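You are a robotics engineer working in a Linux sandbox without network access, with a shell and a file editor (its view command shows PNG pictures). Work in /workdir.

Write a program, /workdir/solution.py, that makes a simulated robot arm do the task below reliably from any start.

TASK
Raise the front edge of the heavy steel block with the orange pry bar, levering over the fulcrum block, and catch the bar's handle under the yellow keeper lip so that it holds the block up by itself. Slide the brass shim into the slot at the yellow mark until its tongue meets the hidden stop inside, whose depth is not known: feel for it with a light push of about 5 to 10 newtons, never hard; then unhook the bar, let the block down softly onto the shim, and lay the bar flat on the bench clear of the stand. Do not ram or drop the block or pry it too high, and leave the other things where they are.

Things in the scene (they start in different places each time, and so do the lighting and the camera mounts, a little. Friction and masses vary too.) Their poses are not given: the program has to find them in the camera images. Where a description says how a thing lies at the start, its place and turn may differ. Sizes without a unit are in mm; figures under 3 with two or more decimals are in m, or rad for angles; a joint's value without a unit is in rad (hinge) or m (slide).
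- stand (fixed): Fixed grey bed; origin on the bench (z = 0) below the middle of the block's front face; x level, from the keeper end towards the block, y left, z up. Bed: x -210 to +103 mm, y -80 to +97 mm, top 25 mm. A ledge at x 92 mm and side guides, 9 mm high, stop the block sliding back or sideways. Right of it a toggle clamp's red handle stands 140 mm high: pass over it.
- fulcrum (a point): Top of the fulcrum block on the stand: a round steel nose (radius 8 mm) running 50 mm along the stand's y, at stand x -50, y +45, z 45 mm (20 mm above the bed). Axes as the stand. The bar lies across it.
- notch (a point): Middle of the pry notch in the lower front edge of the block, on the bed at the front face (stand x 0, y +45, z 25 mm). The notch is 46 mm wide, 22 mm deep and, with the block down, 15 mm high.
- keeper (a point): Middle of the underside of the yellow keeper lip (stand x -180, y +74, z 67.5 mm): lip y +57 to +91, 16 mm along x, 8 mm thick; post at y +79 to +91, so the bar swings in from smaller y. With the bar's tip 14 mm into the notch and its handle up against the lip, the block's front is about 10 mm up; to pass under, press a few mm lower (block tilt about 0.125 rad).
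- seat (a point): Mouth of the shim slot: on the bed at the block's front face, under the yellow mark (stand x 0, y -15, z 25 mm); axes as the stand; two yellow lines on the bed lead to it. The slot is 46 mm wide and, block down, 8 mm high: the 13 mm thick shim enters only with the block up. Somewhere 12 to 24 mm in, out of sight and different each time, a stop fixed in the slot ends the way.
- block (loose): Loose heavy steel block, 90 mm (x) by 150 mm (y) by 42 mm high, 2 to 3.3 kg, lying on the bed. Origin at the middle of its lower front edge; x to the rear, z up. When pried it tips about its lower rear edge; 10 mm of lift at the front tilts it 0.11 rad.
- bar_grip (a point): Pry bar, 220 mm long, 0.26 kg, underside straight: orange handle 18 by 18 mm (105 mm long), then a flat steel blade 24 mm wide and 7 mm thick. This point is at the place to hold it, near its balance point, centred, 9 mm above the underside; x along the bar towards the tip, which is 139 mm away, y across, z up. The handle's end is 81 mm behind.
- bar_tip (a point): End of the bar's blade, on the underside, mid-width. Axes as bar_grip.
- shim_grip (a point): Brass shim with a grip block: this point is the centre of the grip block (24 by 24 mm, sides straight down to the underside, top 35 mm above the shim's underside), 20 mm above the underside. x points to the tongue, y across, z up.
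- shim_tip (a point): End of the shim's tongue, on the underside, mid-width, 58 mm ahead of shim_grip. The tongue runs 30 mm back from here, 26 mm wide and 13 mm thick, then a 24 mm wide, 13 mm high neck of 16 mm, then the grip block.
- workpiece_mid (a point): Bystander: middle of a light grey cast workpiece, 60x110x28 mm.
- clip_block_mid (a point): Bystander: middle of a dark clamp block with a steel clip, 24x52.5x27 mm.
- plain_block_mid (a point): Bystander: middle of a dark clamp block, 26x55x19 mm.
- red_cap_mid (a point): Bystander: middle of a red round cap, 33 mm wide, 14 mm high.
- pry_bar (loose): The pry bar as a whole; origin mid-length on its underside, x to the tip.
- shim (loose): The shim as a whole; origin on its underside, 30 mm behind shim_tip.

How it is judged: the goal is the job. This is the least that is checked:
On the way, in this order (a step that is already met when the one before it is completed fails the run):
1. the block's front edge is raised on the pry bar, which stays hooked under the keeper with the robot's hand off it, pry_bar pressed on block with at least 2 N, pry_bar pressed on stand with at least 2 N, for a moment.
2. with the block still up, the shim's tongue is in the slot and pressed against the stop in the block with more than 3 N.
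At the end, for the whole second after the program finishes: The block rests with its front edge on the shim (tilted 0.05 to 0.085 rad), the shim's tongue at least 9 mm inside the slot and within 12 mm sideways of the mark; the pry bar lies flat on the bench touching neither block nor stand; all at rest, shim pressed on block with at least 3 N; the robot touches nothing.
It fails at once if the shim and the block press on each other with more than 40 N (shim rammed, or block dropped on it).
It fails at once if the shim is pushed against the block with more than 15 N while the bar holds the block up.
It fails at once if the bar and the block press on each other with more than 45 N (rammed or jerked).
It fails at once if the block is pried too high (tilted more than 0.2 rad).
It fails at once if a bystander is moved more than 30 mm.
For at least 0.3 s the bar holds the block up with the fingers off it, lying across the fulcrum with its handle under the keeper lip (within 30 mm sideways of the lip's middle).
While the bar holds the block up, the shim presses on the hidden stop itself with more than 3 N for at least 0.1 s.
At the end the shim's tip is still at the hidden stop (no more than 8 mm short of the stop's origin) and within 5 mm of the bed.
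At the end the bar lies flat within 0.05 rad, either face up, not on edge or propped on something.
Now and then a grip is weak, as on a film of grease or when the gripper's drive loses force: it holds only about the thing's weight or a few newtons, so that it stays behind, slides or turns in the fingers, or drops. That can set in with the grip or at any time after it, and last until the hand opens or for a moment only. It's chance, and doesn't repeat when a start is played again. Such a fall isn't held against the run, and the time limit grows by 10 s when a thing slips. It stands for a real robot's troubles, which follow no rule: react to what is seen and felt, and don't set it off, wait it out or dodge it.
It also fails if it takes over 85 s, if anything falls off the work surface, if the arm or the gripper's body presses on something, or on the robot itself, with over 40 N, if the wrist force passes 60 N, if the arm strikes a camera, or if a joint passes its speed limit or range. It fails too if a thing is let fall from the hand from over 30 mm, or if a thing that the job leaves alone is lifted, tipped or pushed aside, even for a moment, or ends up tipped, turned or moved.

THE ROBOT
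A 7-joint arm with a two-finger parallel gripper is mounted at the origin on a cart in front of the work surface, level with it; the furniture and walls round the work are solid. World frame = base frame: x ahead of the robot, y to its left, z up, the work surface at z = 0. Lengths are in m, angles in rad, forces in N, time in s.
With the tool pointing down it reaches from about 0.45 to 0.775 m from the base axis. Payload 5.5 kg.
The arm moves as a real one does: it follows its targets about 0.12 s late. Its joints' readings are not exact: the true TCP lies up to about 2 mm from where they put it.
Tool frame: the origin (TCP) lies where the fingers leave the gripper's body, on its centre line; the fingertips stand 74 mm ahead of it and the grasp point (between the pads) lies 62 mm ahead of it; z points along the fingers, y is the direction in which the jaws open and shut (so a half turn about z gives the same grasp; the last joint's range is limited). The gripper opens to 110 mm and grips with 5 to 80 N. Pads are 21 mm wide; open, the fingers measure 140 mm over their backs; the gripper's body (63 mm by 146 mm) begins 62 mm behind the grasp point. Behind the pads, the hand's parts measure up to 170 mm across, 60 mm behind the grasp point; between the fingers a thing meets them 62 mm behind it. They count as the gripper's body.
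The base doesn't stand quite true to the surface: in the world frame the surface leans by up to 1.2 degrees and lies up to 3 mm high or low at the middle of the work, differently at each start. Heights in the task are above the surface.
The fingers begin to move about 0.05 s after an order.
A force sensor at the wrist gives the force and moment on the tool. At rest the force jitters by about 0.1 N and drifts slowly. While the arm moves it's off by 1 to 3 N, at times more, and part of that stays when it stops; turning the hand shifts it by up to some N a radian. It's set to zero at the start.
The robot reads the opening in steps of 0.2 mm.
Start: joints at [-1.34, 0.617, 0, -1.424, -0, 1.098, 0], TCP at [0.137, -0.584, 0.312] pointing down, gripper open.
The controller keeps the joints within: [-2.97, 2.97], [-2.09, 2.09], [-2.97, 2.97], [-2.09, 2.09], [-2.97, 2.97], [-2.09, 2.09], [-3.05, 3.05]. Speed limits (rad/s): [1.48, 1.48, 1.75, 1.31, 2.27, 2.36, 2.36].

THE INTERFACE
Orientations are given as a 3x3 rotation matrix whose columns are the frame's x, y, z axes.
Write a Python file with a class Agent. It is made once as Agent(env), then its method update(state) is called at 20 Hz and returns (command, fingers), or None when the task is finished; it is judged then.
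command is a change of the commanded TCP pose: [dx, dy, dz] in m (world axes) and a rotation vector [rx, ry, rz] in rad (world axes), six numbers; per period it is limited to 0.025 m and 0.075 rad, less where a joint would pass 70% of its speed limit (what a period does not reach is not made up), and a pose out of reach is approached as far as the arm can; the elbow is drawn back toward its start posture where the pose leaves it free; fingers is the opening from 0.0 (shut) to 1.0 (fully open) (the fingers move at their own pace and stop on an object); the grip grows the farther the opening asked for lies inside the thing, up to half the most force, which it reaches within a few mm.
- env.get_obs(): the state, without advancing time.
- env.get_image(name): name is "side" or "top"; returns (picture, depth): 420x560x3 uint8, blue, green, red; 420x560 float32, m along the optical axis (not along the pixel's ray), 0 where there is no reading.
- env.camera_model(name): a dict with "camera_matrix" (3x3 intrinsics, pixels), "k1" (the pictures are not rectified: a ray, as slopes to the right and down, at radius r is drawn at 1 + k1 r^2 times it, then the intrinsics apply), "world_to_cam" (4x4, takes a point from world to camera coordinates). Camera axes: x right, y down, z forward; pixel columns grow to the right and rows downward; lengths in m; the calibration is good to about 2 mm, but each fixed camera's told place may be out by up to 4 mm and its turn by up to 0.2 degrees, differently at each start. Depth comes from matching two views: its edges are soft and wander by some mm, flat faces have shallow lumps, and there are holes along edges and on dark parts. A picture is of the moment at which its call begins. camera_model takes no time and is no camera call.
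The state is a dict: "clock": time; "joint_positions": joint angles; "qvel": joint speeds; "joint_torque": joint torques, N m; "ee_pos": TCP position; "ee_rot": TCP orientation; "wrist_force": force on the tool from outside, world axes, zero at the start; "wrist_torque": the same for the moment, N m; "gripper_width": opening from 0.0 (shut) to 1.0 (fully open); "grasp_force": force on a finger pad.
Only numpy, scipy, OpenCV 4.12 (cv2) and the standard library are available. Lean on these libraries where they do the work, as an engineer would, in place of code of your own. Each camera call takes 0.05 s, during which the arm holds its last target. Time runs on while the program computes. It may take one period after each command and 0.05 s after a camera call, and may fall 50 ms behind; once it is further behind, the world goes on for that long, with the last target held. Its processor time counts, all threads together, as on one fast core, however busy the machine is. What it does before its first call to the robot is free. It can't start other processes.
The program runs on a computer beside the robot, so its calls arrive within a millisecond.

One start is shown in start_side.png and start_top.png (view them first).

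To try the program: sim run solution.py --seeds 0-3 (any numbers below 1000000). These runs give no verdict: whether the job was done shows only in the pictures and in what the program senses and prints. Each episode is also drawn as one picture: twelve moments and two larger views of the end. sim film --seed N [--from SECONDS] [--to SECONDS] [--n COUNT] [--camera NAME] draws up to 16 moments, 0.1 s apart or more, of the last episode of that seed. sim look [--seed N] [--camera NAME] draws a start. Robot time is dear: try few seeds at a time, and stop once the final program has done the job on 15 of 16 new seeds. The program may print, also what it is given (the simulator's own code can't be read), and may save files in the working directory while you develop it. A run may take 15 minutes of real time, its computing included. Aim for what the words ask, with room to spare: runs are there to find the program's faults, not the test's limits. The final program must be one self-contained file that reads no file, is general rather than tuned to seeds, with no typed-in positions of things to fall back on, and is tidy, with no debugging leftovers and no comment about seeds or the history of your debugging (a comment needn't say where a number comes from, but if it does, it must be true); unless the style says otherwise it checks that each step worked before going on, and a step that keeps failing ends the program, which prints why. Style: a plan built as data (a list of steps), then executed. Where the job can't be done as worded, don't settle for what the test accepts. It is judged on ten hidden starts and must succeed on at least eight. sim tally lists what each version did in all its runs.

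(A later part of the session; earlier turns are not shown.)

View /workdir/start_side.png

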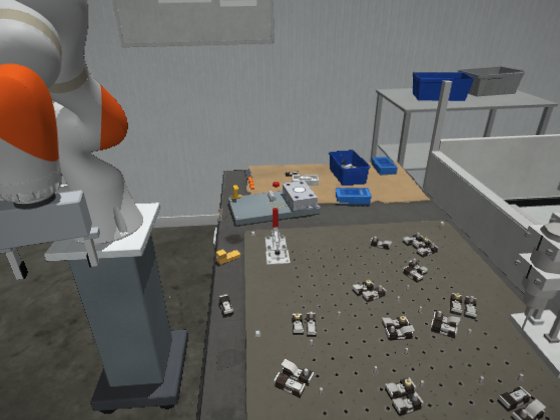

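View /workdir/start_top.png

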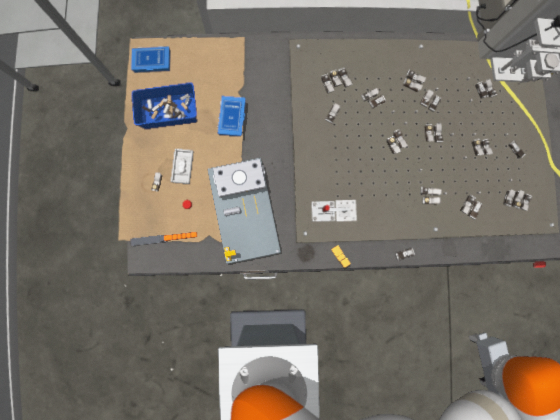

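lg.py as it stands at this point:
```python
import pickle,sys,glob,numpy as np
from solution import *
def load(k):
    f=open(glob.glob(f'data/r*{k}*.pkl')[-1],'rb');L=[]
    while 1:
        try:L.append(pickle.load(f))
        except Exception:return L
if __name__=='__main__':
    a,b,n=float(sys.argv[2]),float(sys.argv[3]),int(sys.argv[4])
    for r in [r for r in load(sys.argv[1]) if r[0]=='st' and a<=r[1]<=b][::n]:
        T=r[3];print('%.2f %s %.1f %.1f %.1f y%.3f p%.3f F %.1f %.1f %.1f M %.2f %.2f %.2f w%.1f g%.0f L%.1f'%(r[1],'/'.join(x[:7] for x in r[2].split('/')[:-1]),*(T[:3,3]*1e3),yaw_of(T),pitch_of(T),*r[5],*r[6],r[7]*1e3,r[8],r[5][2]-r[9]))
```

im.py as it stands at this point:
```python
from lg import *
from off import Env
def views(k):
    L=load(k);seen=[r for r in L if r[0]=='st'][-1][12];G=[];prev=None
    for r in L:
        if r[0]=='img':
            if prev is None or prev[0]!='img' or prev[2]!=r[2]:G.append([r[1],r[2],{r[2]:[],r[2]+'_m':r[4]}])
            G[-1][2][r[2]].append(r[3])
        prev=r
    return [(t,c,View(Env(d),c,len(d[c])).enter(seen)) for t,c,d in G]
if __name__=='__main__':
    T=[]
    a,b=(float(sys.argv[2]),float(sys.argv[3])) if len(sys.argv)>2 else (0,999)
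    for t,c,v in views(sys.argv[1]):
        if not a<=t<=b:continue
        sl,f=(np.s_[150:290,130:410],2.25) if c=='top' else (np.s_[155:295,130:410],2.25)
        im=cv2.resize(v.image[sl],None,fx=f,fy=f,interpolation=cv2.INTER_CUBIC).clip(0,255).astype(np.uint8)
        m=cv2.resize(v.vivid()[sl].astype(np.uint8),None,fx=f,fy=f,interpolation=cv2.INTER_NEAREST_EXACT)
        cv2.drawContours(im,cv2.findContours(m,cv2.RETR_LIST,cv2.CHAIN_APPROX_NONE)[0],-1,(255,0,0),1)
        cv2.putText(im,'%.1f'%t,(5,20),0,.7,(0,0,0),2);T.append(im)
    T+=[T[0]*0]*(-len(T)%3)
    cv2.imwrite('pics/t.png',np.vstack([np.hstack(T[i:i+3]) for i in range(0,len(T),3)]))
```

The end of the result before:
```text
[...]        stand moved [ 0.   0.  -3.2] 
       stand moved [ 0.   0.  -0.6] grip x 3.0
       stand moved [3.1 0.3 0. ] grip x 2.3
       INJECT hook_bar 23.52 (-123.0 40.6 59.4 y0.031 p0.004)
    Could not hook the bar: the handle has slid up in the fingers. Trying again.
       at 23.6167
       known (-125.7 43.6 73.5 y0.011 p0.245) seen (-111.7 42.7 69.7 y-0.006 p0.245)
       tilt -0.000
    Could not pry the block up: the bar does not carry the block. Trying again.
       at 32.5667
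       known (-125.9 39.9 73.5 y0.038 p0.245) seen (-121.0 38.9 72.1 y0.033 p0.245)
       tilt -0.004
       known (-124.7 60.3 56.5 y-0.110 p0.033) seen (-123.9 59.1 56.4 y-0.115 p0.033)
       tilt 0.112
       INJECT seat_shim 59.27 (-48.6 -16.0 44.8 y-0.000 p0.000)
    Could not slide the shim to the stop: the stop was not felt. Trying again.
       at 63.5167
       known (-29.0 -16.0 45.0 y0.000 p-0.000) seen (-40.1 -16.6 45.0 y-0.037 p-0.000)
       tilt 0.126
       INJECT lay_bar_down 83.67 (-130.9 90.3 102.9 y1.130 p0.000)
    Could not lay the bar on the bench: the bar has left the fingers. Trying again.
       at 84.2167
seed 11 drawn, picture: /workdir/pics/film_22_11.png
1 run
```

```bash
cd /workdir; k=26766; python3 - <<'E'
from lg import *
L=[r for r in load('26766') if r[0]=='st']
print([(round(r[1],2),r[2],r[5].round().tolist()) for r in L if norm(r[5])>18])
E
python3 lg.py $k 16.6 17.7 2; echo; python3 lg.py $k 28 34.5 4; echo; python3 lg.py $k 40.8 43.8 2; echo;  python3 lg.py 25436 23.5 24.6 2;python3 lg.py 25436 28.6 33 3; python3 im.py $k
```

View /workdir/pics/t.png

```text
[(7.91, 'feel_bench/creep/tick', [-4.0, -3.0, 21.0]), (41.96, 'bring_shim/move/tick', [-5.0, -0.0, 23.0]), (42.01, 'refind_shim/let_go/wait/tick', [-11.0, 0.0, 56.0]), (43.06, 'refind_shim/let_go/rest_shim/put_back/set_down/creep/tick', [-5.0, 0.0, 22.0])]
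16.61 grasp_b/grasp/creep -134.5 95.6 42.5 y1.237 p0.187 F 0.1 -0.0 0.2 M 0.24 -0.11 -0.01 w36.1 g0 L-0.2
16.71 grasp_b/grasp/creep -134.5 95.6 41.7 y1.237 p0.187 F -0.0 -0.1 0.3 M 0.25 -0.11 0.00 w36.1 g0 L-0.1
16.81 grasp_b/grasp/creep -134.5 95.6 40.9 y1.237 p0.187 F 0.1 0.0 0.3 M 0.27 -0.10 0.01 w36.1 g0 L-0.1
16.91 grasp_b/grasp/wait -134.5 95.6 40.2 y1.237 p0.187 F 0.2 -0.4 0.3 M 0.27 -0.11 0.00 w36.1 g0 L-0.1
17.01 grasp_b/grasp/wait -134.5 95.6 39.8 y1.237 p0.187 F 0.1 -0.2 0.2 M 0.27 -0.10 -0.01 w36.1 g0 L-0.2
17.11 grasp_b/grasp/wait -134.5 95.6 39.7 y1.237 p0.187 F 0.2 -0.3 0.3 M 0.25 -0.10 0.00 w36.1 g0 L0.0
17.21 grasp_b/grasp/wait -134.5 95.6 39.7 y1.237 p0.187 F 0.1 -0.1 0.2 M 0.25 -0.10 0.00 w31.5 g0 L-0.0
17.31 grasp_b/grasp/wait -134.5 95.6 39.7 y1.237 p0.187 F 0.1 -0.4 0.3 M 0.25 -0.11 -0.01 w25.6 g0 L0.1
17.41 grasp_b/grasp/wait -134.5 95.6 39.7 y1.237 p0.187 F 0.0 -0.3 0.4 M 0.27 -0.11 -0.01 w19.6 g0 L0.2
17.51 grasp_b/grasp/wait -134.5 95.6 39.7 y1.237 p0.187 F -0.1 -0.0 0.4 M 0.32 -0.05 -0.01 w18.0 g39 L0.2
17.61 feel_fu/carry_b/carry/move -134.5 95.6 39.7 y1.237 p0.187 F -0.4 -0.1 0.5 M 0.32 -0.06 -0.01 w18.0 g39 L0.3

28.01 insert_/move -127.4 40.4 84.4 y0.037 p0.295 F -0.6 -0.2 -2.2 M -0.01 -0.58 0.01 w18.0 g39 L-2.1
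28.21 insert_/move -123.7 40.4 83.2 y0.037 p0.295 F -0.6 -0.4 -1.4 M -0.00 -0.61 0.00 w18.0 g39 L-1.3
28.41 insert_/move -119.0 40.4 81.7 y0.037 p0.295 F -0.3 -0.1 -1.4 M 0.01 -0.63 0.00 w18.0 g39 L-1.3
28.61 insert_/move -114.9 40.4 80.3 y0.037 p0.295 F 0.2 -0.3 -0.5 M 0.01 -0.66 0.01 w18.0 g39 L-0.5
28.81 press_h/move -112.6 40.4 79.6 y0.037 p0.295 F 0.3 -0.3 -0.1 M 0.01 -0.65 -0.01 w18.0 g39 L-0.1
29.01 press_h/move -112.5 40.3 78.9 y0.037 p0.289 F 0.5 -0.4 0.2 M 0.03 -0.65 -0.01 w18.0 g39 L0.2
29.21 press_h/move -113.3 40.2 77.0 y0.037 p0.261 F 0.9 -1.5 9.7 M 0.13 -0.30 -0.08 w17.8 g39 L9.7
29.41 press_h/move -113.9 40.1 75.5 y0.038 p0.240 F 0.8 -0.9 10.8 M 0.16 -0.15 -0.05 w17.8 g39 L10.9
29.61 press_h/move -114.5 40.2 73.9 y0.038 p0.216 F 0.4 -0.7 11.1 M 0.25 -0.06 -0.05 w17.8 g39 L11.2
29.81 press_h/move -115.4 40.1 71.2 y0.037 p0.177 F -0.8 -1.3 12.1 M 0.10 0.09 -0.04 w17.8 g40 L12.2
30.01 press_h/move -116.4 40.1 68.0 y0.037 p0.130 F -0.7 -1.7 13.0 M 0.03 0.05 -0.08 w17.8 g40 L13.1
30.21 press_h/move -117.4 40.1 64.8 y0.037 p0.081 F 0.9 -2.0 13.4 M -0.03 -0.07 -0.13 w17.8 g40 L13.5
30.41 press_h/move -118.1 40.0 62.0 y0.036 p0.039 F 2.3 -1.8 12.4 M -0.07 -0.57 -0.11 w17.8 g40 L12.5
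30.61 press_h/move -118.6 40.1 60.2 y0.036 p0.012 F 4.7 -2.0 11.7 M -0.06 -0.94 -0.15 w17.8 g40 L11.7
30.81 press_h/wait -118.7 40.1 59.7 y0.036 p0.003 F 4.5 -1.6 12.1 M 0.01 -0.94 -0.13 w17.8 g40 L12.2
31.06 hook_ba/swing_h/move -118.7 40.1 59.6 y0.036 p0.003 F 4.4 -1.7 12.3 M -0.04 -0.90 -0.12 w17.8 g40 L12.4
31.26 hook_ba/swing_h/move -118.9 41.2 59.6 y0.026 p0.004 F 0.9 -4.0 12.7 M -0.42 -0.21 -0.13 w17.8 g40 L12.8
31.46 hook_ba/swing_h/move -119.1 44.5 59.5 y0.001 p0.004 F -1.9 -4.7 13.4 M -0.66 0.28 -0.20 w17.8 g40 L13.5
31.66 hook_ba/swing_h/move -119.0 49.1 59.4 y-0.034 p0.005 F -2.8 -4.8 13.6 M -0.74 0.47 -0.27 w17.8 g40 L13.7
31.86 hook_ba/swing_h/move -118.9 53.8 59.4 y-0.070 p0.005 F -2.5 -5.2 13.2 M -0.86 0.43 -0.34 w17.8 g40 L13.3
32.06 hook_ba/swing_h/move -118.7 57.5 59.5 y-0.098 p0.005 F -2.4 -5.8 12.7 M -0.91 0.33 -0.38 w17.8 g40 L12.8
32.26 hook_ba/swing_h/wait -118.6 59.1 59.5 y-0.109 p0.005 F -2.2 -6.4 12.9 M -0.97 0.30 -0.37 w17.8 g40 L13.0
32.46 hook_ba/ease_ha -118.6 59.2 59.5 y-0.111 p0.005 F -1.9 -6.3 12.8 M -0.95 0.25 -0.36 w17.8 g40 L12.8
32.66 hook_ba/ease_ha -118.5 59.2 60.0 y-0.111 p0.012 F -2.4 -5.9 13.0 M -0.94 0.31 -0.31 w17.8 g40 L13.1
32.86 hook_ba/ease_ha -118.4 59.2 60.5 y-0.111 p0.020 F -2.2 -5.7 13.0 M -0.87 0.33 -0.25 w17.8 g40 L13.1
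33.06 hook_ba/ease_ha -118.3 59.2 61.1 y-0.111 p0.028 F -2.6 -5.8 12.9 M -0.88 0.34 -0.27 w17.8 g40 L13.0
33.26 hook_ba/ease_ha -118.1 59.2 61.6 y-0.111 p0.036 F -2.7 -5.7 12.9 M -0.85 0.36 -0.28 w17.8 g40 L13.0
33.46 hook_ba/ease_ha -118.0 59.2 62.2 y-0.111 p0.044 F -2.4 -5.5 12.9 M -0.86 0.37 -0.26 w17.8 g40 L13.0
33.66 hook_ba/ease_ha -117.9 59.3 62.7 y-0.111 p0.052 F -2.5 -5.1 12.4 M -0.75 0.40 -0.30 w17.8 g40 L12.4
33.86 hook_ba/ease_ha -117.8 59.3 63.3 y-0.111 p0.060 F -2.2 -5.1 12.3 M -0.72 0.42 -0.32 w17.8 g40 L12.3
34.06 hook_ba/ease_ha -117.7 59.3 63.7 y-0.111 p0.068 F -1.2 -5.1 4.4 M -0.66 -0.01 -0.30 w17.8 g40 L4.5
34.26 hook_ba/release/wait -117.6 59.3 63.8 y-0.111 p0.073 F -0.8 -4.1 2.7 M -0.57 -0.20 -0.26 w17.8 g40 L2.8
34.46 hook_ba/release/wait -117.7 59.6 63.6 y-0.110 p0.070 F 0.0 -0.6 0.1 M -0.01 -0.13 -0.01 w26.9 g0 L0.2

40.81 bring_s/carry/move -201.0 -76.5 55.0 y0.122 p-0.000 F -1.3 0.4 -0.3 M 0.04 -0.00 0.00 w23.8 g40 L-0.2
40.91 bring_s/carry/move -195.0 -56.4 55.0 y0.082 p-0.000 F 0.8 -0.3 -0.5 M 0.05 -0.02 -0.01 w24.4 g40 L-0.4
41.01 bring_s/carry/move -190.0 -39.7 55.0 y0.048 p-0.000 F -0.7 0.6 -0.6 M 0.06 -0.03 -0.02 w24.5 g40 L-0.5
41.11 bring_s/carry/move -185.6 -27.2 55.0 y0.023 p0.000 F -1.6 0.6 0.2 M 0.04 0.09 -0.02 w24.5 g40 L0.3
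41.21 bring_s/carry/move -178.1 -19.4 55.0 y0.008 p0.000 F -1.7 0.5 -0.3 M 0.05 0.09 -0.01 w24.5 g40 L-0.3
41.31 bring_s/carry/move -165.5 -16.5 54.9 y0.002 p0.001 F -1.7 -0.1 -1.6 M 0.03 0.07 0.00 w23.8 g40 L-1.6
41.41 bring_s/carry/move -148.2 -16.1 54.9 y0.000 p0.000 F -1.8 -0.5 -2.1 M -0.01 0.04 -0.00 w23.8 g40 L-2.1
41.51 bring_s/carry/move -128.1 -16.0 54.9 y0.000 p0.000 F -0.1 -0.2 -2.0 M -0.01 -0.00 0.01 w23.8 g40 L-2.0
41.61 bring_s/carry/move -108.0 -16.0 55.0 y0.000 p-0.000 F -0.0 -2.0 -2.4 M -0.02 -0.06 0.00 w23.8 g40 L-2.3
41.71 bring_s/carry/move -90.7 -16.0 54.9 y0.000 p-0.000 F 2.6 -0.7 -1.8 M 0.01 -0.11 -0.00 w23.8 g40 L-1.7
41.81 bring_s/carry/move -78.6 -16.0 55.0 y0.000 p-0.000 F 1.5 -0.4 -0.7 M -0.01 -0.03 -0.01 w23.8 g40 L-0.6
41.91 bring_s/move -73.3 -16.0 55.0 y0.000 p-0.000 F -0.3 -0.5 2.7 M -0.00 0.09 0.00 w23.8 g40 L2.7
42.01 refind_/let_go/wait -72.0 -16.0 54.6 y0.000 p-0.000 F -11.2 0.2 56.3 M 0.11 2.38 0.00 w23.8 g40 L56.4
42.11 refind_/let_go/wait -73.7 -16.0 54.9 y0.000 p-0.001 F 0.3 -0.2 3.0 M 0.01 -0.10 -0.00 w23.8 g40 L3.1
42.21 refind_/let_go/wait -74.9 -16.0 55.0 y0.000 p-0.000 F 0.1 -0.4 -0.2 M -0.02 -0.03 -0.02 w23.8 g40 L-0.1
42.31 refind_/let_go/rest_sh/put_bac/carry/move -75.1 -16.0 55.0 y0.000 p-0.000 F 0.3 -0.3 -0.7 M -0.00 -0.04 -0.02 w23.8 g40 L-0.6
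42.41 refind_/let_go/rest_sh/put_bac/carry/move -75.2 -16.0 55.0 y0.000 p-0.000 F 0.3 -0.4 -0.7 M -0.01 -0.04 -0.02 w23.8 g40 L-0.6
42.51 refind_/let_go/rest_sh/put_bac/carry/move -75.5 -16.0 55.0 y0.000 p-0.000 F 1.0 -0.4 -1.0 M -0.03 -0.09 -0.01 w23.8 g40 L-0.9
42.61 refind_/let_go/rest_sh/put_bac/carry/move -79.4 -16.0 54.9 y0.000 p-0.000 F 1.6 -0.5 -2.3 M -0.03 -0.08 -0.01 w23.8 g40 L-2.2
42.71 refind_/let_go/rest_sh/put_bac/carry/move -87.3 -16.0 54.9 y0.000 p0.000 F 0.4 -0.7 -1.3 M -0.01 -0.01 -0.00 w23.8 g40 L-1.2
42.81 refind_/let_go/rest_sh/put_bac/set_dow/move -94.6 -16.0 54.9 y-0.000 p0.000 F -1.0 0.4 -1.3 M -0.01 0.09 -0.00 w23.8 g40 L-1.2
42.91 refind_/let_go/rest_sh/put_bac/set_dow/creep -97.5 -16.0 55.0 y-0.000 p0.000 F -0.6 -0.5 -1.7 M -0.02 0.03 -0.02 w23.8 g40 L-1.6
43.01 refind_/let_go/rest_sh/put_bac/set_dow/creep -97.9 -16.0 54.9 y-0.000 p-0.000 F -2.1 -0.2 11.4 M 0.03 0.40 -0.02 w23.8 g40 L11.5
43.11 refind_/let_go/release/wait -97.9 -16.0 55.1 y-0.000 p-0.000 F -0.4 -0.0 -1.4 M -0.02 0.04 -0.01 w23.8 g40 L-1.4
43.21 refind_/let_go/release/wait -98.0 -16.0 55.1 y-0.000 p-0.000 F 0.3 -0.1 -0.1 M -0.01 -0.03 -0.02 w29.3 g0 L-0.0
43.31 refind_/let_go/release/wait -98.0 -16.0 55.0 y-0.000 p0.000 F 0.2 -0.4 0.1 M -0.01 -0.02 -0.02 w32.6 g0 L0.1
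43.41 refind_/stand_a/travel/move -98.0 -16.0 55.0 y0.000 p-0.000 F 0.2 -0.5 0.0 M -0.00 -0.02 -0.02 w33.0 g0 L0.1
43.51 refind_/stand_a/travel/move -98.1 -16.0 55.7 y-0.000 p0.000 F 0.2 -0.3 -2.2 M -0.00 -0.02 0.00 w33.0 g0 L-2.2
43.61 refind_/stand_a/travel/move -98.3 -16.0 64.0 y-0.000 p0.001 F -0.8 -0.1 -3.2 M -0.01 -0.01 -0.01 w33.0 g0 L-3.1
43.71 refind_/stand_a/travel/move -98.2 -16.0 84.1 y0.000 p0.001 F 0.7 -1.5 -1.9 M -0.00 -0.02 -0.02 w33.0 g0 L-1.9

23.52 hook_ba/swing_h/move -123.0 40.6 59.4 y0.031 p0.004 F 2.3 -2.2 7.8 M -0.49 -0.43 -0.10 w17.8 g40 L7.8
23.62 refind_/let_go/wait -123.2 41.8 59.3 y0.022 p0.005 F 0.1 -0.9 1.3 M -0.21 -0.03 -0.02 w18.3 g40 L1.3
23.72 refind_/let_go/wait -123.4 43.2 59.2 y0.013 p0.005 F 0.1 0.5 0.2 M 0.03 0.01 0.01 w18.5 g40 L0.2
23.82 refind_/let_go/wait -123.5 43.5 59.1 y0.011 p0.005 F -0.5 -0.8 -0.1 M -0.04 0.06 0.00 w18.7 g40 L-0.1
23.92 refind_/let_go/rest_ba/move -123.4 43.5 59.2 y0.010 p0.005 F -0.5 -1.0 0.8 M -0.12 0.09 -0.08 w17.6 g40 L0.9
24.02 refind_/let_go/rest_ba/ease_ha -123.4 43.5 59.2 y0.010 p0.005 F -0.6 -0.6 1.0 M -0.09 0.11 -0.07 w17.6 g40 L1.0
24.12 refind_/let_go/release/wait -123.4 43.5 59.2 y0.010 p0.005 F -0.4 -0.6 0.7 M -0.11 0.12 -0.09 w17.6 g40 L0.8
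24.22 refind_/let_go/release/wait -123.4 43.6 59.2 y0.010 p0.005 F 0.0 -0.1 0.1 M 0.01 0.02 0.02 w23.1 g0 L0.1
24.32 refind_/let_go/release/wait -123.4 43.6 59.2 y0.010 p0.005 F 0.0 0.0 0.1 M 0.00 0.00 -0.00 w26.6 g0 L0.1
24.42 refind_/stand_a/travel/move -123.4 43.6 59.2 y0.010 p0.005 F 0.2 -0.1 0.1 M 0.00 0.01 -0.00 w26.9 g0 L0.2
24.52 refind_/stand_a/travel/move -123.5 43.6 59.9 y0.010 p0.005 F -0.1 0.3 -1.9 M 0.02 0.00 -0.00 w26.9 g0 L-1.8
28.62 grasp_b/grasp/creep -107.6 42.7 77.7 y-0.006 p0.245 F -0.3 0.4 0.4 M 0.00 -0.35 0.00 w36.1 g0 L0.4
28.77 grasp_b/grasp/creep -107.6 42.7 76.7 y-0.006 p0.245 F -0.0 0.2 0.5 M -0.00 -0.35 -0.01 w36.1 g0 L0.6
28.92 grasp_b/grasp/creep -107.6 42.7 75.5 y-0.006 p0.245 F 0.4 -0.1 0.4 M 0.03 -0.34 0.02 w36.1 g0 L0.4
29.07 grasp_b/grasp/wait -107.6 42.7 74.3 y-0.006 p0.245 F 0.2 -0.1 0.1 M 0.01 -0.35 0.00 w36.1 g0 L0.2
29.22 grasp_b/grasp/wait -107.6 42.7 73.9 y-0.006 p0.245 F -0.0 -0.1 0.3 M 0.01 -0.35 -0.00 w36.1 g0 L0.2
29.37 grasp_b/grasp/wait -107.6 42.7 73.9 y-0.006 p0.245 F -0.2 -0.1 0.4 M 0.01 -0.34 0.01 w31.5 g0 L0.3
29.52 grasp_b/grasp/wait -107.6 42.7 73.9 y-0.006 p0.245 F -0.0 -0.2 0.4 M 0.01 -0.34 -0.00 w22.5 g0 L0.3
29.67 grasp_b/grasp/wait -107.6 42.7 73.9 y-0.006 p0.245 F -0.2 -0.5 0.8 M -0.05 -0.30 -0.02 w17.8 g40 L0.6
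29.82 insert_/move -107.6 42.6 73.9 y-0.006 p0.245 F -0.2 -0.5 0.6 M -0.05 -0.33 -0.03 w17.8 g40 L0.5
29.97 insert_/move -108.1 42.5 74.3 y-0.003 p0.248 F 0.5 0.0 -1.5 M 0.02 -0.52 0.00 w17.8 g40 L-1.7
30.12 insert_/move -110.1 41.9 75.8 y0.007 p0.260 F 0.2 0.4 -2.5 M 0.01 -0.48 -0.01 w17.8 g40 L-2.7
30.27 insert_/move -112.7 41.1 78.0 y0.021 p0.277 F 0.2 0.2 -2.8 M 0.00 -0.51 0.01 w17.8 g40 L-2.9
30.42 insert_/move -114.7 40.4 79.7 y0.032 p0.290 F 0.2 0.3 -2.6 M 0.00 -0.53 0.02 w17.8 g40 L-2.7
30.57 press_h/move -115.4 40.2 80.2 y0.036 p0.294 F 0.8 0.2 -2.2 M 0.00 -0.54 -0.01 w17.8 g40 L-2.3
30.72 press_h/move -115.9 40.2 79.4 y0.037 p0.283 F 0.5 0.0 -2.6 M 0.01 -0.53 0.00 w17.8 g40 L-2.7
30.87 press_h/move -116.7 40.1 77.7 y0.037 p0.262 F -0.2 -0.2 -1.9 M 0.00 -0.46 0.00 w17.8 g40 L-2.0
31.02 press_h/move -117.4 40.0 76.3 y0.038 p0.245 F 0.6 -0.2 -1.8 M 0.01 -0.41 0.01 w17.8 g40 L-1.9
31.17 press_h/move -117.7 40.0 75.3 y0.038 p0.231 F -0.6 0.3 3.8 M -0.08 0.08 0.01 w17.8 g40 L3.7
31.32 press_h/move -118.2 40.0 73.8 y0.037 p0.209 F -0.2 -0.3 3.8 M -0.09 0.15 -0.00 w17.8 g40 L3.7
31.47 press_h/move -118.9 40.0 71.6 y0.037 p0.179 F 0.0 -0.0 3.6 M -0.09 0.08 -0.03 w17.8 g40 L3.4
31.62 press_h/move -119.7 40.0 69.1 y0.037 p0.143 F -0.0 -0.2 4.1 M -0.09 0.15 -0.03 w17.8 g40 L3.9
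31.77 press_h/move -120.5 40.0 66.4 y0.037 p0.106 F -0.2 -0.2 4.2 M -0.10 0.13 -0.06 w17.8 g40 L4.0
31.92 press_h/move -121.2 40.0 64.0 y0.037 p0.071 F 1.0 -0.4 4.6 M -0.11 0.03 -0.07 w17.8 g40 L4.5
32.07 press_h/move -121.8 40.0 61.9 y0.037 p0.041 F 2.7 -0.3 4.0 M -0.14 -0.24 -0.10 w17.8 g40 L3.8
32.22 press_h/move -122.2 40.0 60.3 y0.036 p0.018 F 4.2 -0.7 3.2 M -0.18 -0.51 -0.10 w17.8 g40 L3.1
32.37 press_h/wait -122.4 40.0 59.5 y0.036 p0.007 F 4.5 -1.0 3.0 M -0.16 -0.52 -0.10 w17.8 g40 L2.8
32.52 press_h/wait -122.4 40.0 59.3 y0.036 p0.004 F 4.2 -0.6 3.0 M -0.13 -0.49 -0.08 w17.8 g40 L2.8
32.67 refind_/let_go/wait -122.4 40.0 59.3 y0.036 p0.004 F 4.2 -0.6 3.4 M -0.14 -0.48 -0.07 w17.8 g40 L3.2
32.82 refind_/let_go/wait -122.4 40.0 59.3 y0.036 p0.004 F 4.2 -0.7 3.2 M -0.13 -0.48 -0.09 w17.8 g40 L3.0
32.97 refind_/let_go/rest_ba/ease_ha -122.4 40.0 59.3 y0.036 p0.004 F 4.2 -0.5 3.4 M -0.13 -0.48 -0.07 w17.8 g40 L3.3
```

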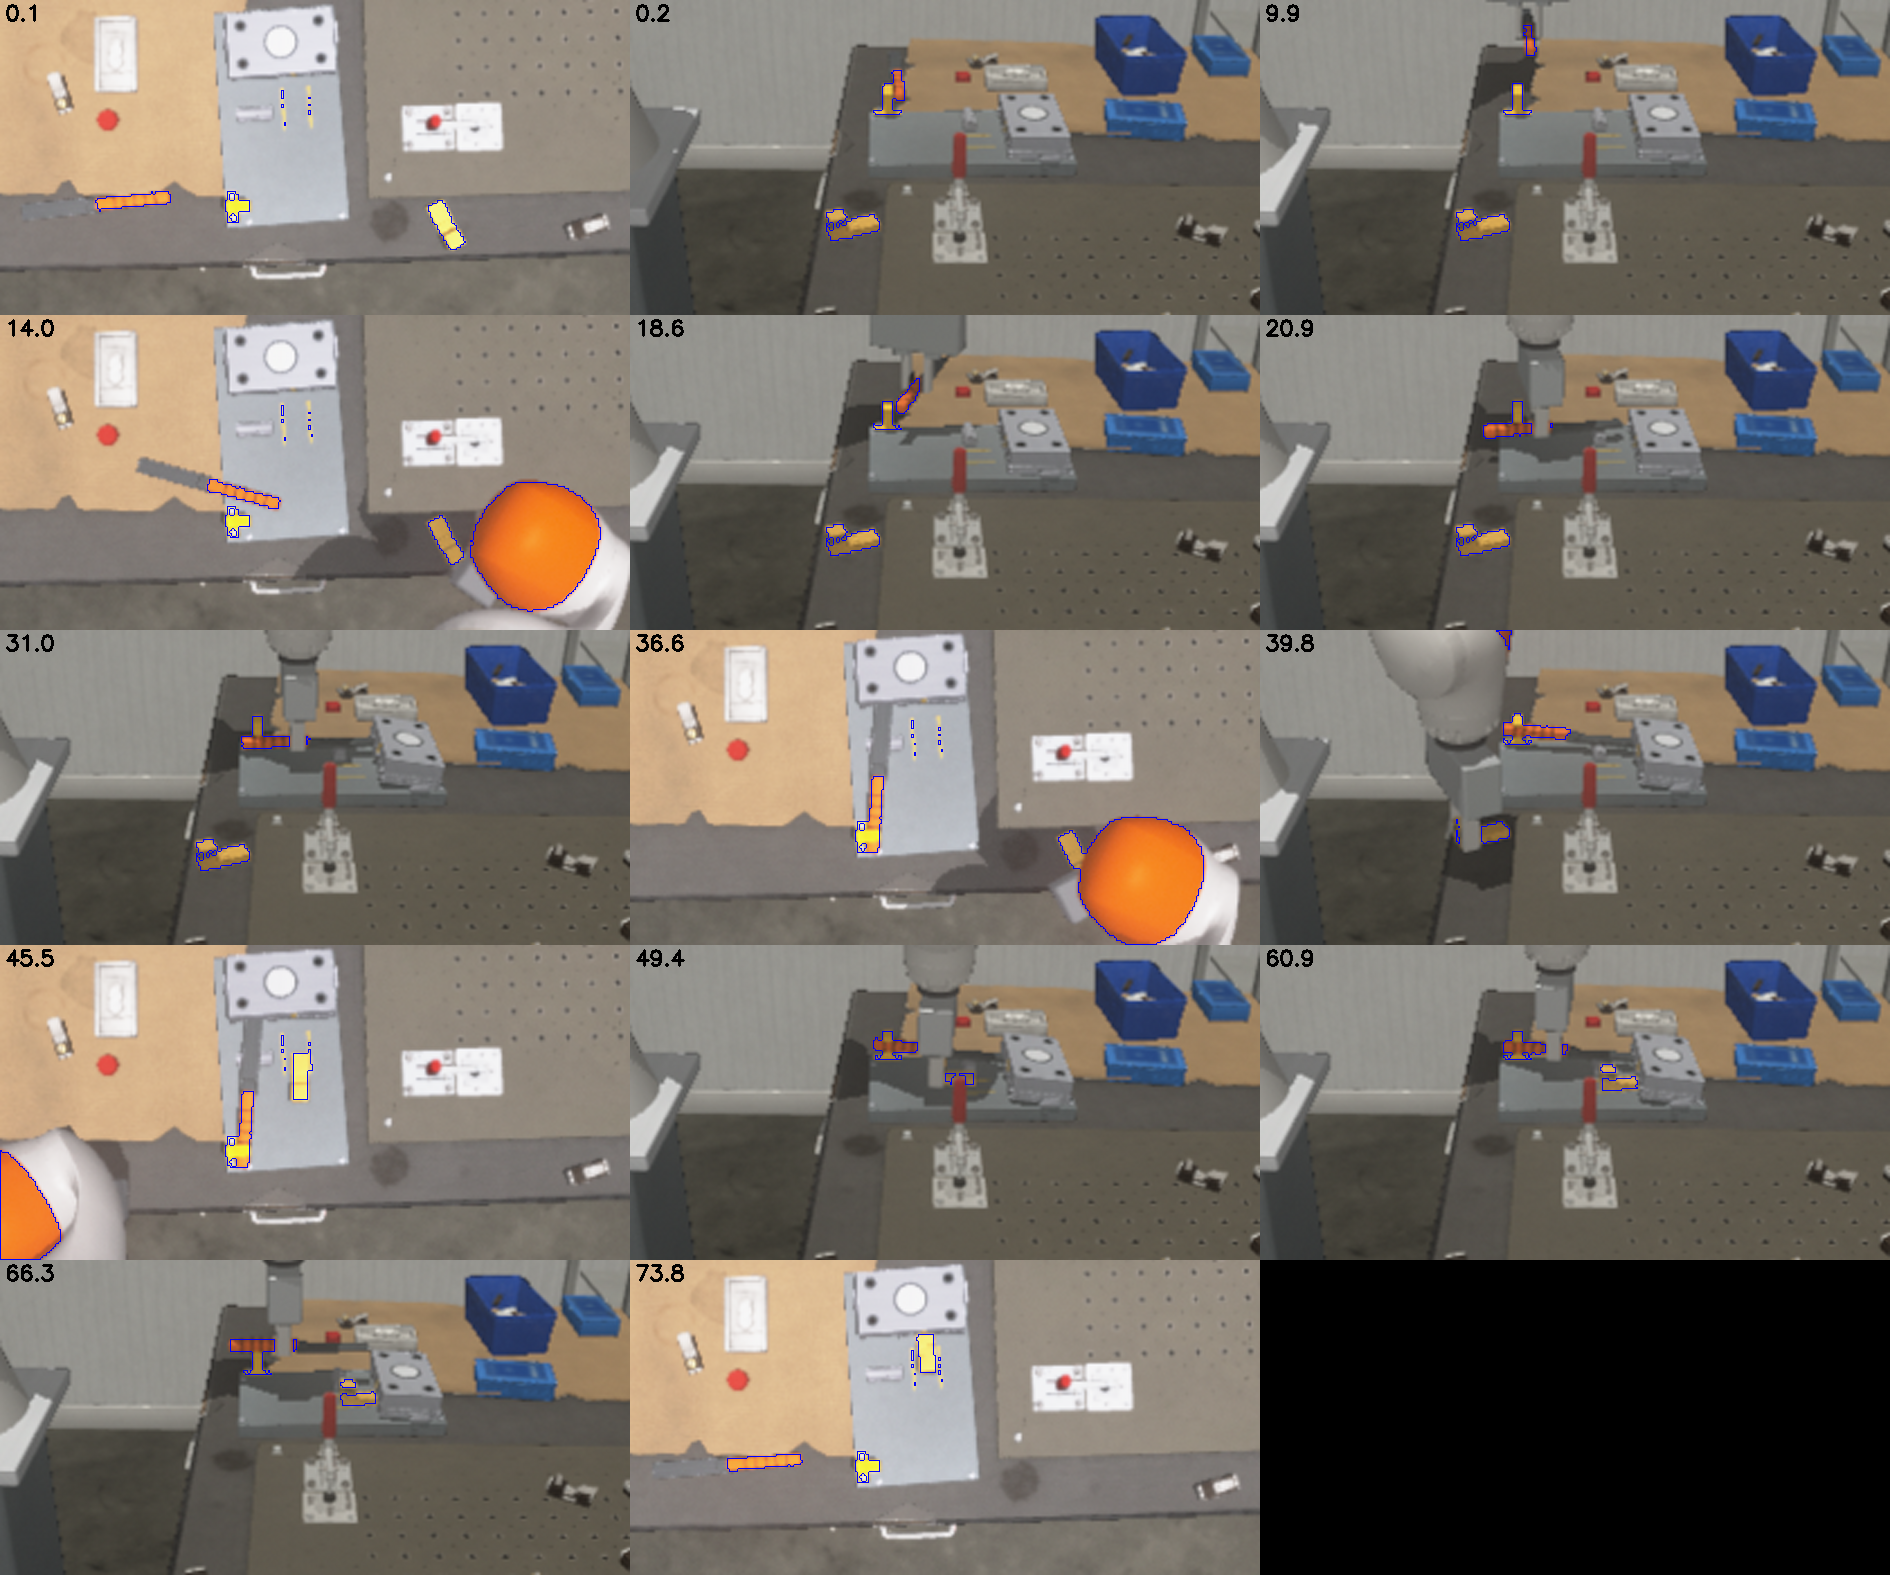

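```bash
cd /workdir; cat > an.py <<'E'
from im import *
for f in sorted(glob.glob('data/r*.pkl'),key=lambda f:f[-9:])[1:]:
    k=f[6:-4];L=[r for r in load(k) if r[0]=='st']
    def M(r,h=.185):
        T=r[3];p=apply(T,(0,0,h))-np.array([-.05,.045,.045])
        return (r[6][1]+np.cross(p,r[5])[1]+1.44*np.sin(pitch_of(T)))/.072
    segs=[];last=None
    for r in L:
        n=r[2].split('/')[0]
        if n!=last:segs.append((n,[]));last=n
        segs[-1][1].append(r)
    for i,(n,S) in enumerate(segs):
        if n=='press_handle' and len(S)>20:
            b=np.mean([M(r) for r in segs[i-1][1] if '/wait' in r[2]][-3:])+2.3 if any('/wait' in r[2] for r in segs[i-1][1]) else M(segs[i-1][1][0])
            m=np.array([M(r) for r in S])-b;p=np.array([pitch_of(r[3]) for r in S]);full=np.median(m[(p<.19)&(p>.15)]);j=np.argmax(m>.6*full)
            on=np.interp(.6*full,m[j-1:j+1],p[j-1:j+1]);H=segs[i+1][1];sw=[M(r)-b for r in H if 'swing' in r[2]] or [0]
            print(k,'base %.1f onset %.3f catch %.3f full %.1f end %.1f swing %.1f..%.1f'%(b,on,pitch_of(H[-1][3]),full,m[-1],min(sw),max(sw)),'after %.1f'%(M(H[-1])-b),m[5:24:2].round())
        if n=='lower_block':print('     lower',np.array([M(r)-b for r in S+segs[i+1][1][:8]])[::3].round(1),round(pitch_of(S[-1][3]),3))
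    V=[(t,v) for t,c,v in views(k) if c=='top']
    ref=lambda v:np.nanmedian(v.heights_at(box(range(125,200,4),range(-160,0,4),[0])))
    allb=lambda v:np.nanmean(v.heights_at(box(range(15,61,3),range(-63,64,3),[70])))
    print('     tilt',[(round(t),round(float(block_height(v)-block_height(V[0][1]))/.062,3),round(float(ref(v)-ref(V[0][1]))*1e3,1)) for t,v in V[1:]])
E
python3 an.py 2>&1 | grep -v Warn
```

```text
04849_87582 base -1.1 onset 0.223 catch 0.029 full 8.9 end 13.0 swing 10.5..13.6 after 1.1 [-2. -2. -2. -0. -1.  1.  7.  8.  9.  9.]
     lower [10.6 10.6 10.8 10.7  9.7 10.9 10.8  9.6 10.1 10.1 10.2  8.2  8.4  4.5
  1.2 -2.3  1.4] 0.097
     tilt [(27, 0.125, 1.1), (35, 0.129, 0.6), (44, 0.12, 0.4), (76, 0.084, 0.3), (78, 0.074, 0.4), (79, 0.087, 0.6), (80, 0.088, 0.4), (82, 0.083, 1.4)]
36399_88112 base -1.1 onset 0.233 catch 0.034 full 5.4 end 8.4 swing 6.8..10.2 after 0.5 [-0. -3. -2. -1.  2.  5.  5.  5.  6.  6.]
     tilt [(27, 0.127, 0.4), (28, 0.124, -0.1)]
44221_88112 base -2.5 onset 0.237 catch 0.038 full 7.7 end 11.1 swing 8.2..11.4 after 1.5 [ 0. -1. -1.  0.  5.  7.  9.  9.  8.  7.]
     lower [11.1 10.3  8.8  9.1  9.5  9.9  9.   9.6  9.6  9.3  9.1  7.4  6.5  6.2
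  2.1  0.2 -2.9] 0.118
     tilt [(26, 0.116, 0.4), (55, 0.058, 0.3)]
13242_88112 base 0.2 onset 0.225 catch 0.030 full 10.0 end 14.3 swing 11.3..14.0 after 0.1 [-2. -3. -2. -3. -3.  7.  9.  8. 10.  8.]
     lower [12.4 11.7 12.8 11.7 11.6 11.3 11.9 10.5 12.1  9.6  9.3  7.9  1.   2.
 -3.4] 0.103
     tilt [(27, 0.132, -0.1), (36, 0.117, -0.0), (64, 0.066, -0.3)]
14007_88112 base -0.8 onset 0.246 catch 0.038 full 7.9 end 11.2 swing 8.7..11.9 after 0.4 [-1. -0. -1.  6.  6.  7.  7.  8.  9.  8.]
     tilt [(26, 0.105, -0.8), (28, 0.128, -0.1)]
14007_88209 base -0.2 onset 0.245 catch 0.038 full 7.3 end 10.4 swing 7.9..10.5 after 0.2 [-2. -2. -2.  5.  7.  6.  7.  7.  8.  7.]
     lower [ 9.4  8.4  7.5  7.8  9.   9.2  7.7  8.2  8.9  8.7  7.9  7.   7.9  5.6
  5.3 -0.1 -2.5 -3.5 -2. ] 0.133
     tilt [(27, 0.119, -0.5), (55, 0.066, -0.8)]
36399_88209 base -1.7 onset 0.233 catch 0.034 full 6.5 end 9.2 swing 7.7..10.3 after 1.3 [ 1. -2. -2. -1.  2.  6.  8.  6.  7.  6.]
     lower [ 8.9  7.5  8.1  8.4  7.9  8.3  7.5  7.9  7.6  6.9  5.4  4.7  5.8  4.1
  2.4 -0.3] 0.112
     tilt [(27, 0.113, 0.3), (57, 0.063, 0.1)]
15229_88210 base 0.5 onset 0.233 catch 0.034 full 7.1 end 8.5 swing 7.4..9.9 after 1.7 [-2. -2. -1. -3.  2.  7.  5.  7.  7.  6.]
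     lower [ 8.6  8.   7.6  8.8  8.8  8.3  8.4  9.5 10.2  8.3  6.4  7.6  6.5  3.9
  3.5 -1.5] 0.112
     tilt [(28, 0.108, -0.1), (57, 0.053, 0.0)]
12488_88210 base -1.6 onset 0.220 catch 0.028 full 7.4 end 11.1 swing 10.0..12.2 after -0.3 [-1. -3. -3. -1.  1.  2.  7.  6.  7.  7.]
     tilt [(18, -0.006, 0.6), (38, 0.125, 0.2), (58, 0.121, 0.4), (64, 0.119, -0.2), (70, 0.128, 0.1)]
26766_88382 base -1.1 onset 0.270 catch 0.070 full 9.0 end 12.1 swing 10.0..14.2 after 0.9 [-1.  6.  8.  8. 10.  9.  8.  8.  9. 10.]
     lower [11.5 11.  10.9 11.1 12.8 12.  10.7 11.5 11.8 11.1  9.4  9.   8.6  6.
 -1.2 -1.5 -2.4] 0.121
     tilt [(14, -0.011, -1.0), (37, 0.109, 0.4), (46, 0.098, 0.8), (74, 0.034, 0.7)]
25436_88452 base 0.0 onset 0.238 catch 0.004 full 5.8 end 8.5 swing 8.3..9.3 after 8.9 [-1. -0. -2. -2.  5.  4.  5.  6.  6.  6.]
25436_88452 base -0.4 onset 0.239 catch -0.000 full 7.1 end 8.2 swing 0.0..0.0 after 1.3 [-1. -1. -1.  1.  6.  7.  8.  8.  7.  8.]
25436_88452 base 0.6 onset 0.242 catch 0.044 full 4.9 end 7.5 swing 6.6..8.6 after 0.8 [-2. -2. -2. -1.  6.  6.  8.  6.  4.  5.]
     lower [ 7.1  6.3  6.3  5.8  5.4  5.9  6.2  5.8  6.3  5.2  5.4  5.9  4.9  3.5
 -0.2 -2.9 -4.1] 0.118
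     tilt [(26, -0.0, -0.2), (38, -0.004, 0.2), (49, 0.112, -0.7), (66, 0.126, 1.0)]
```

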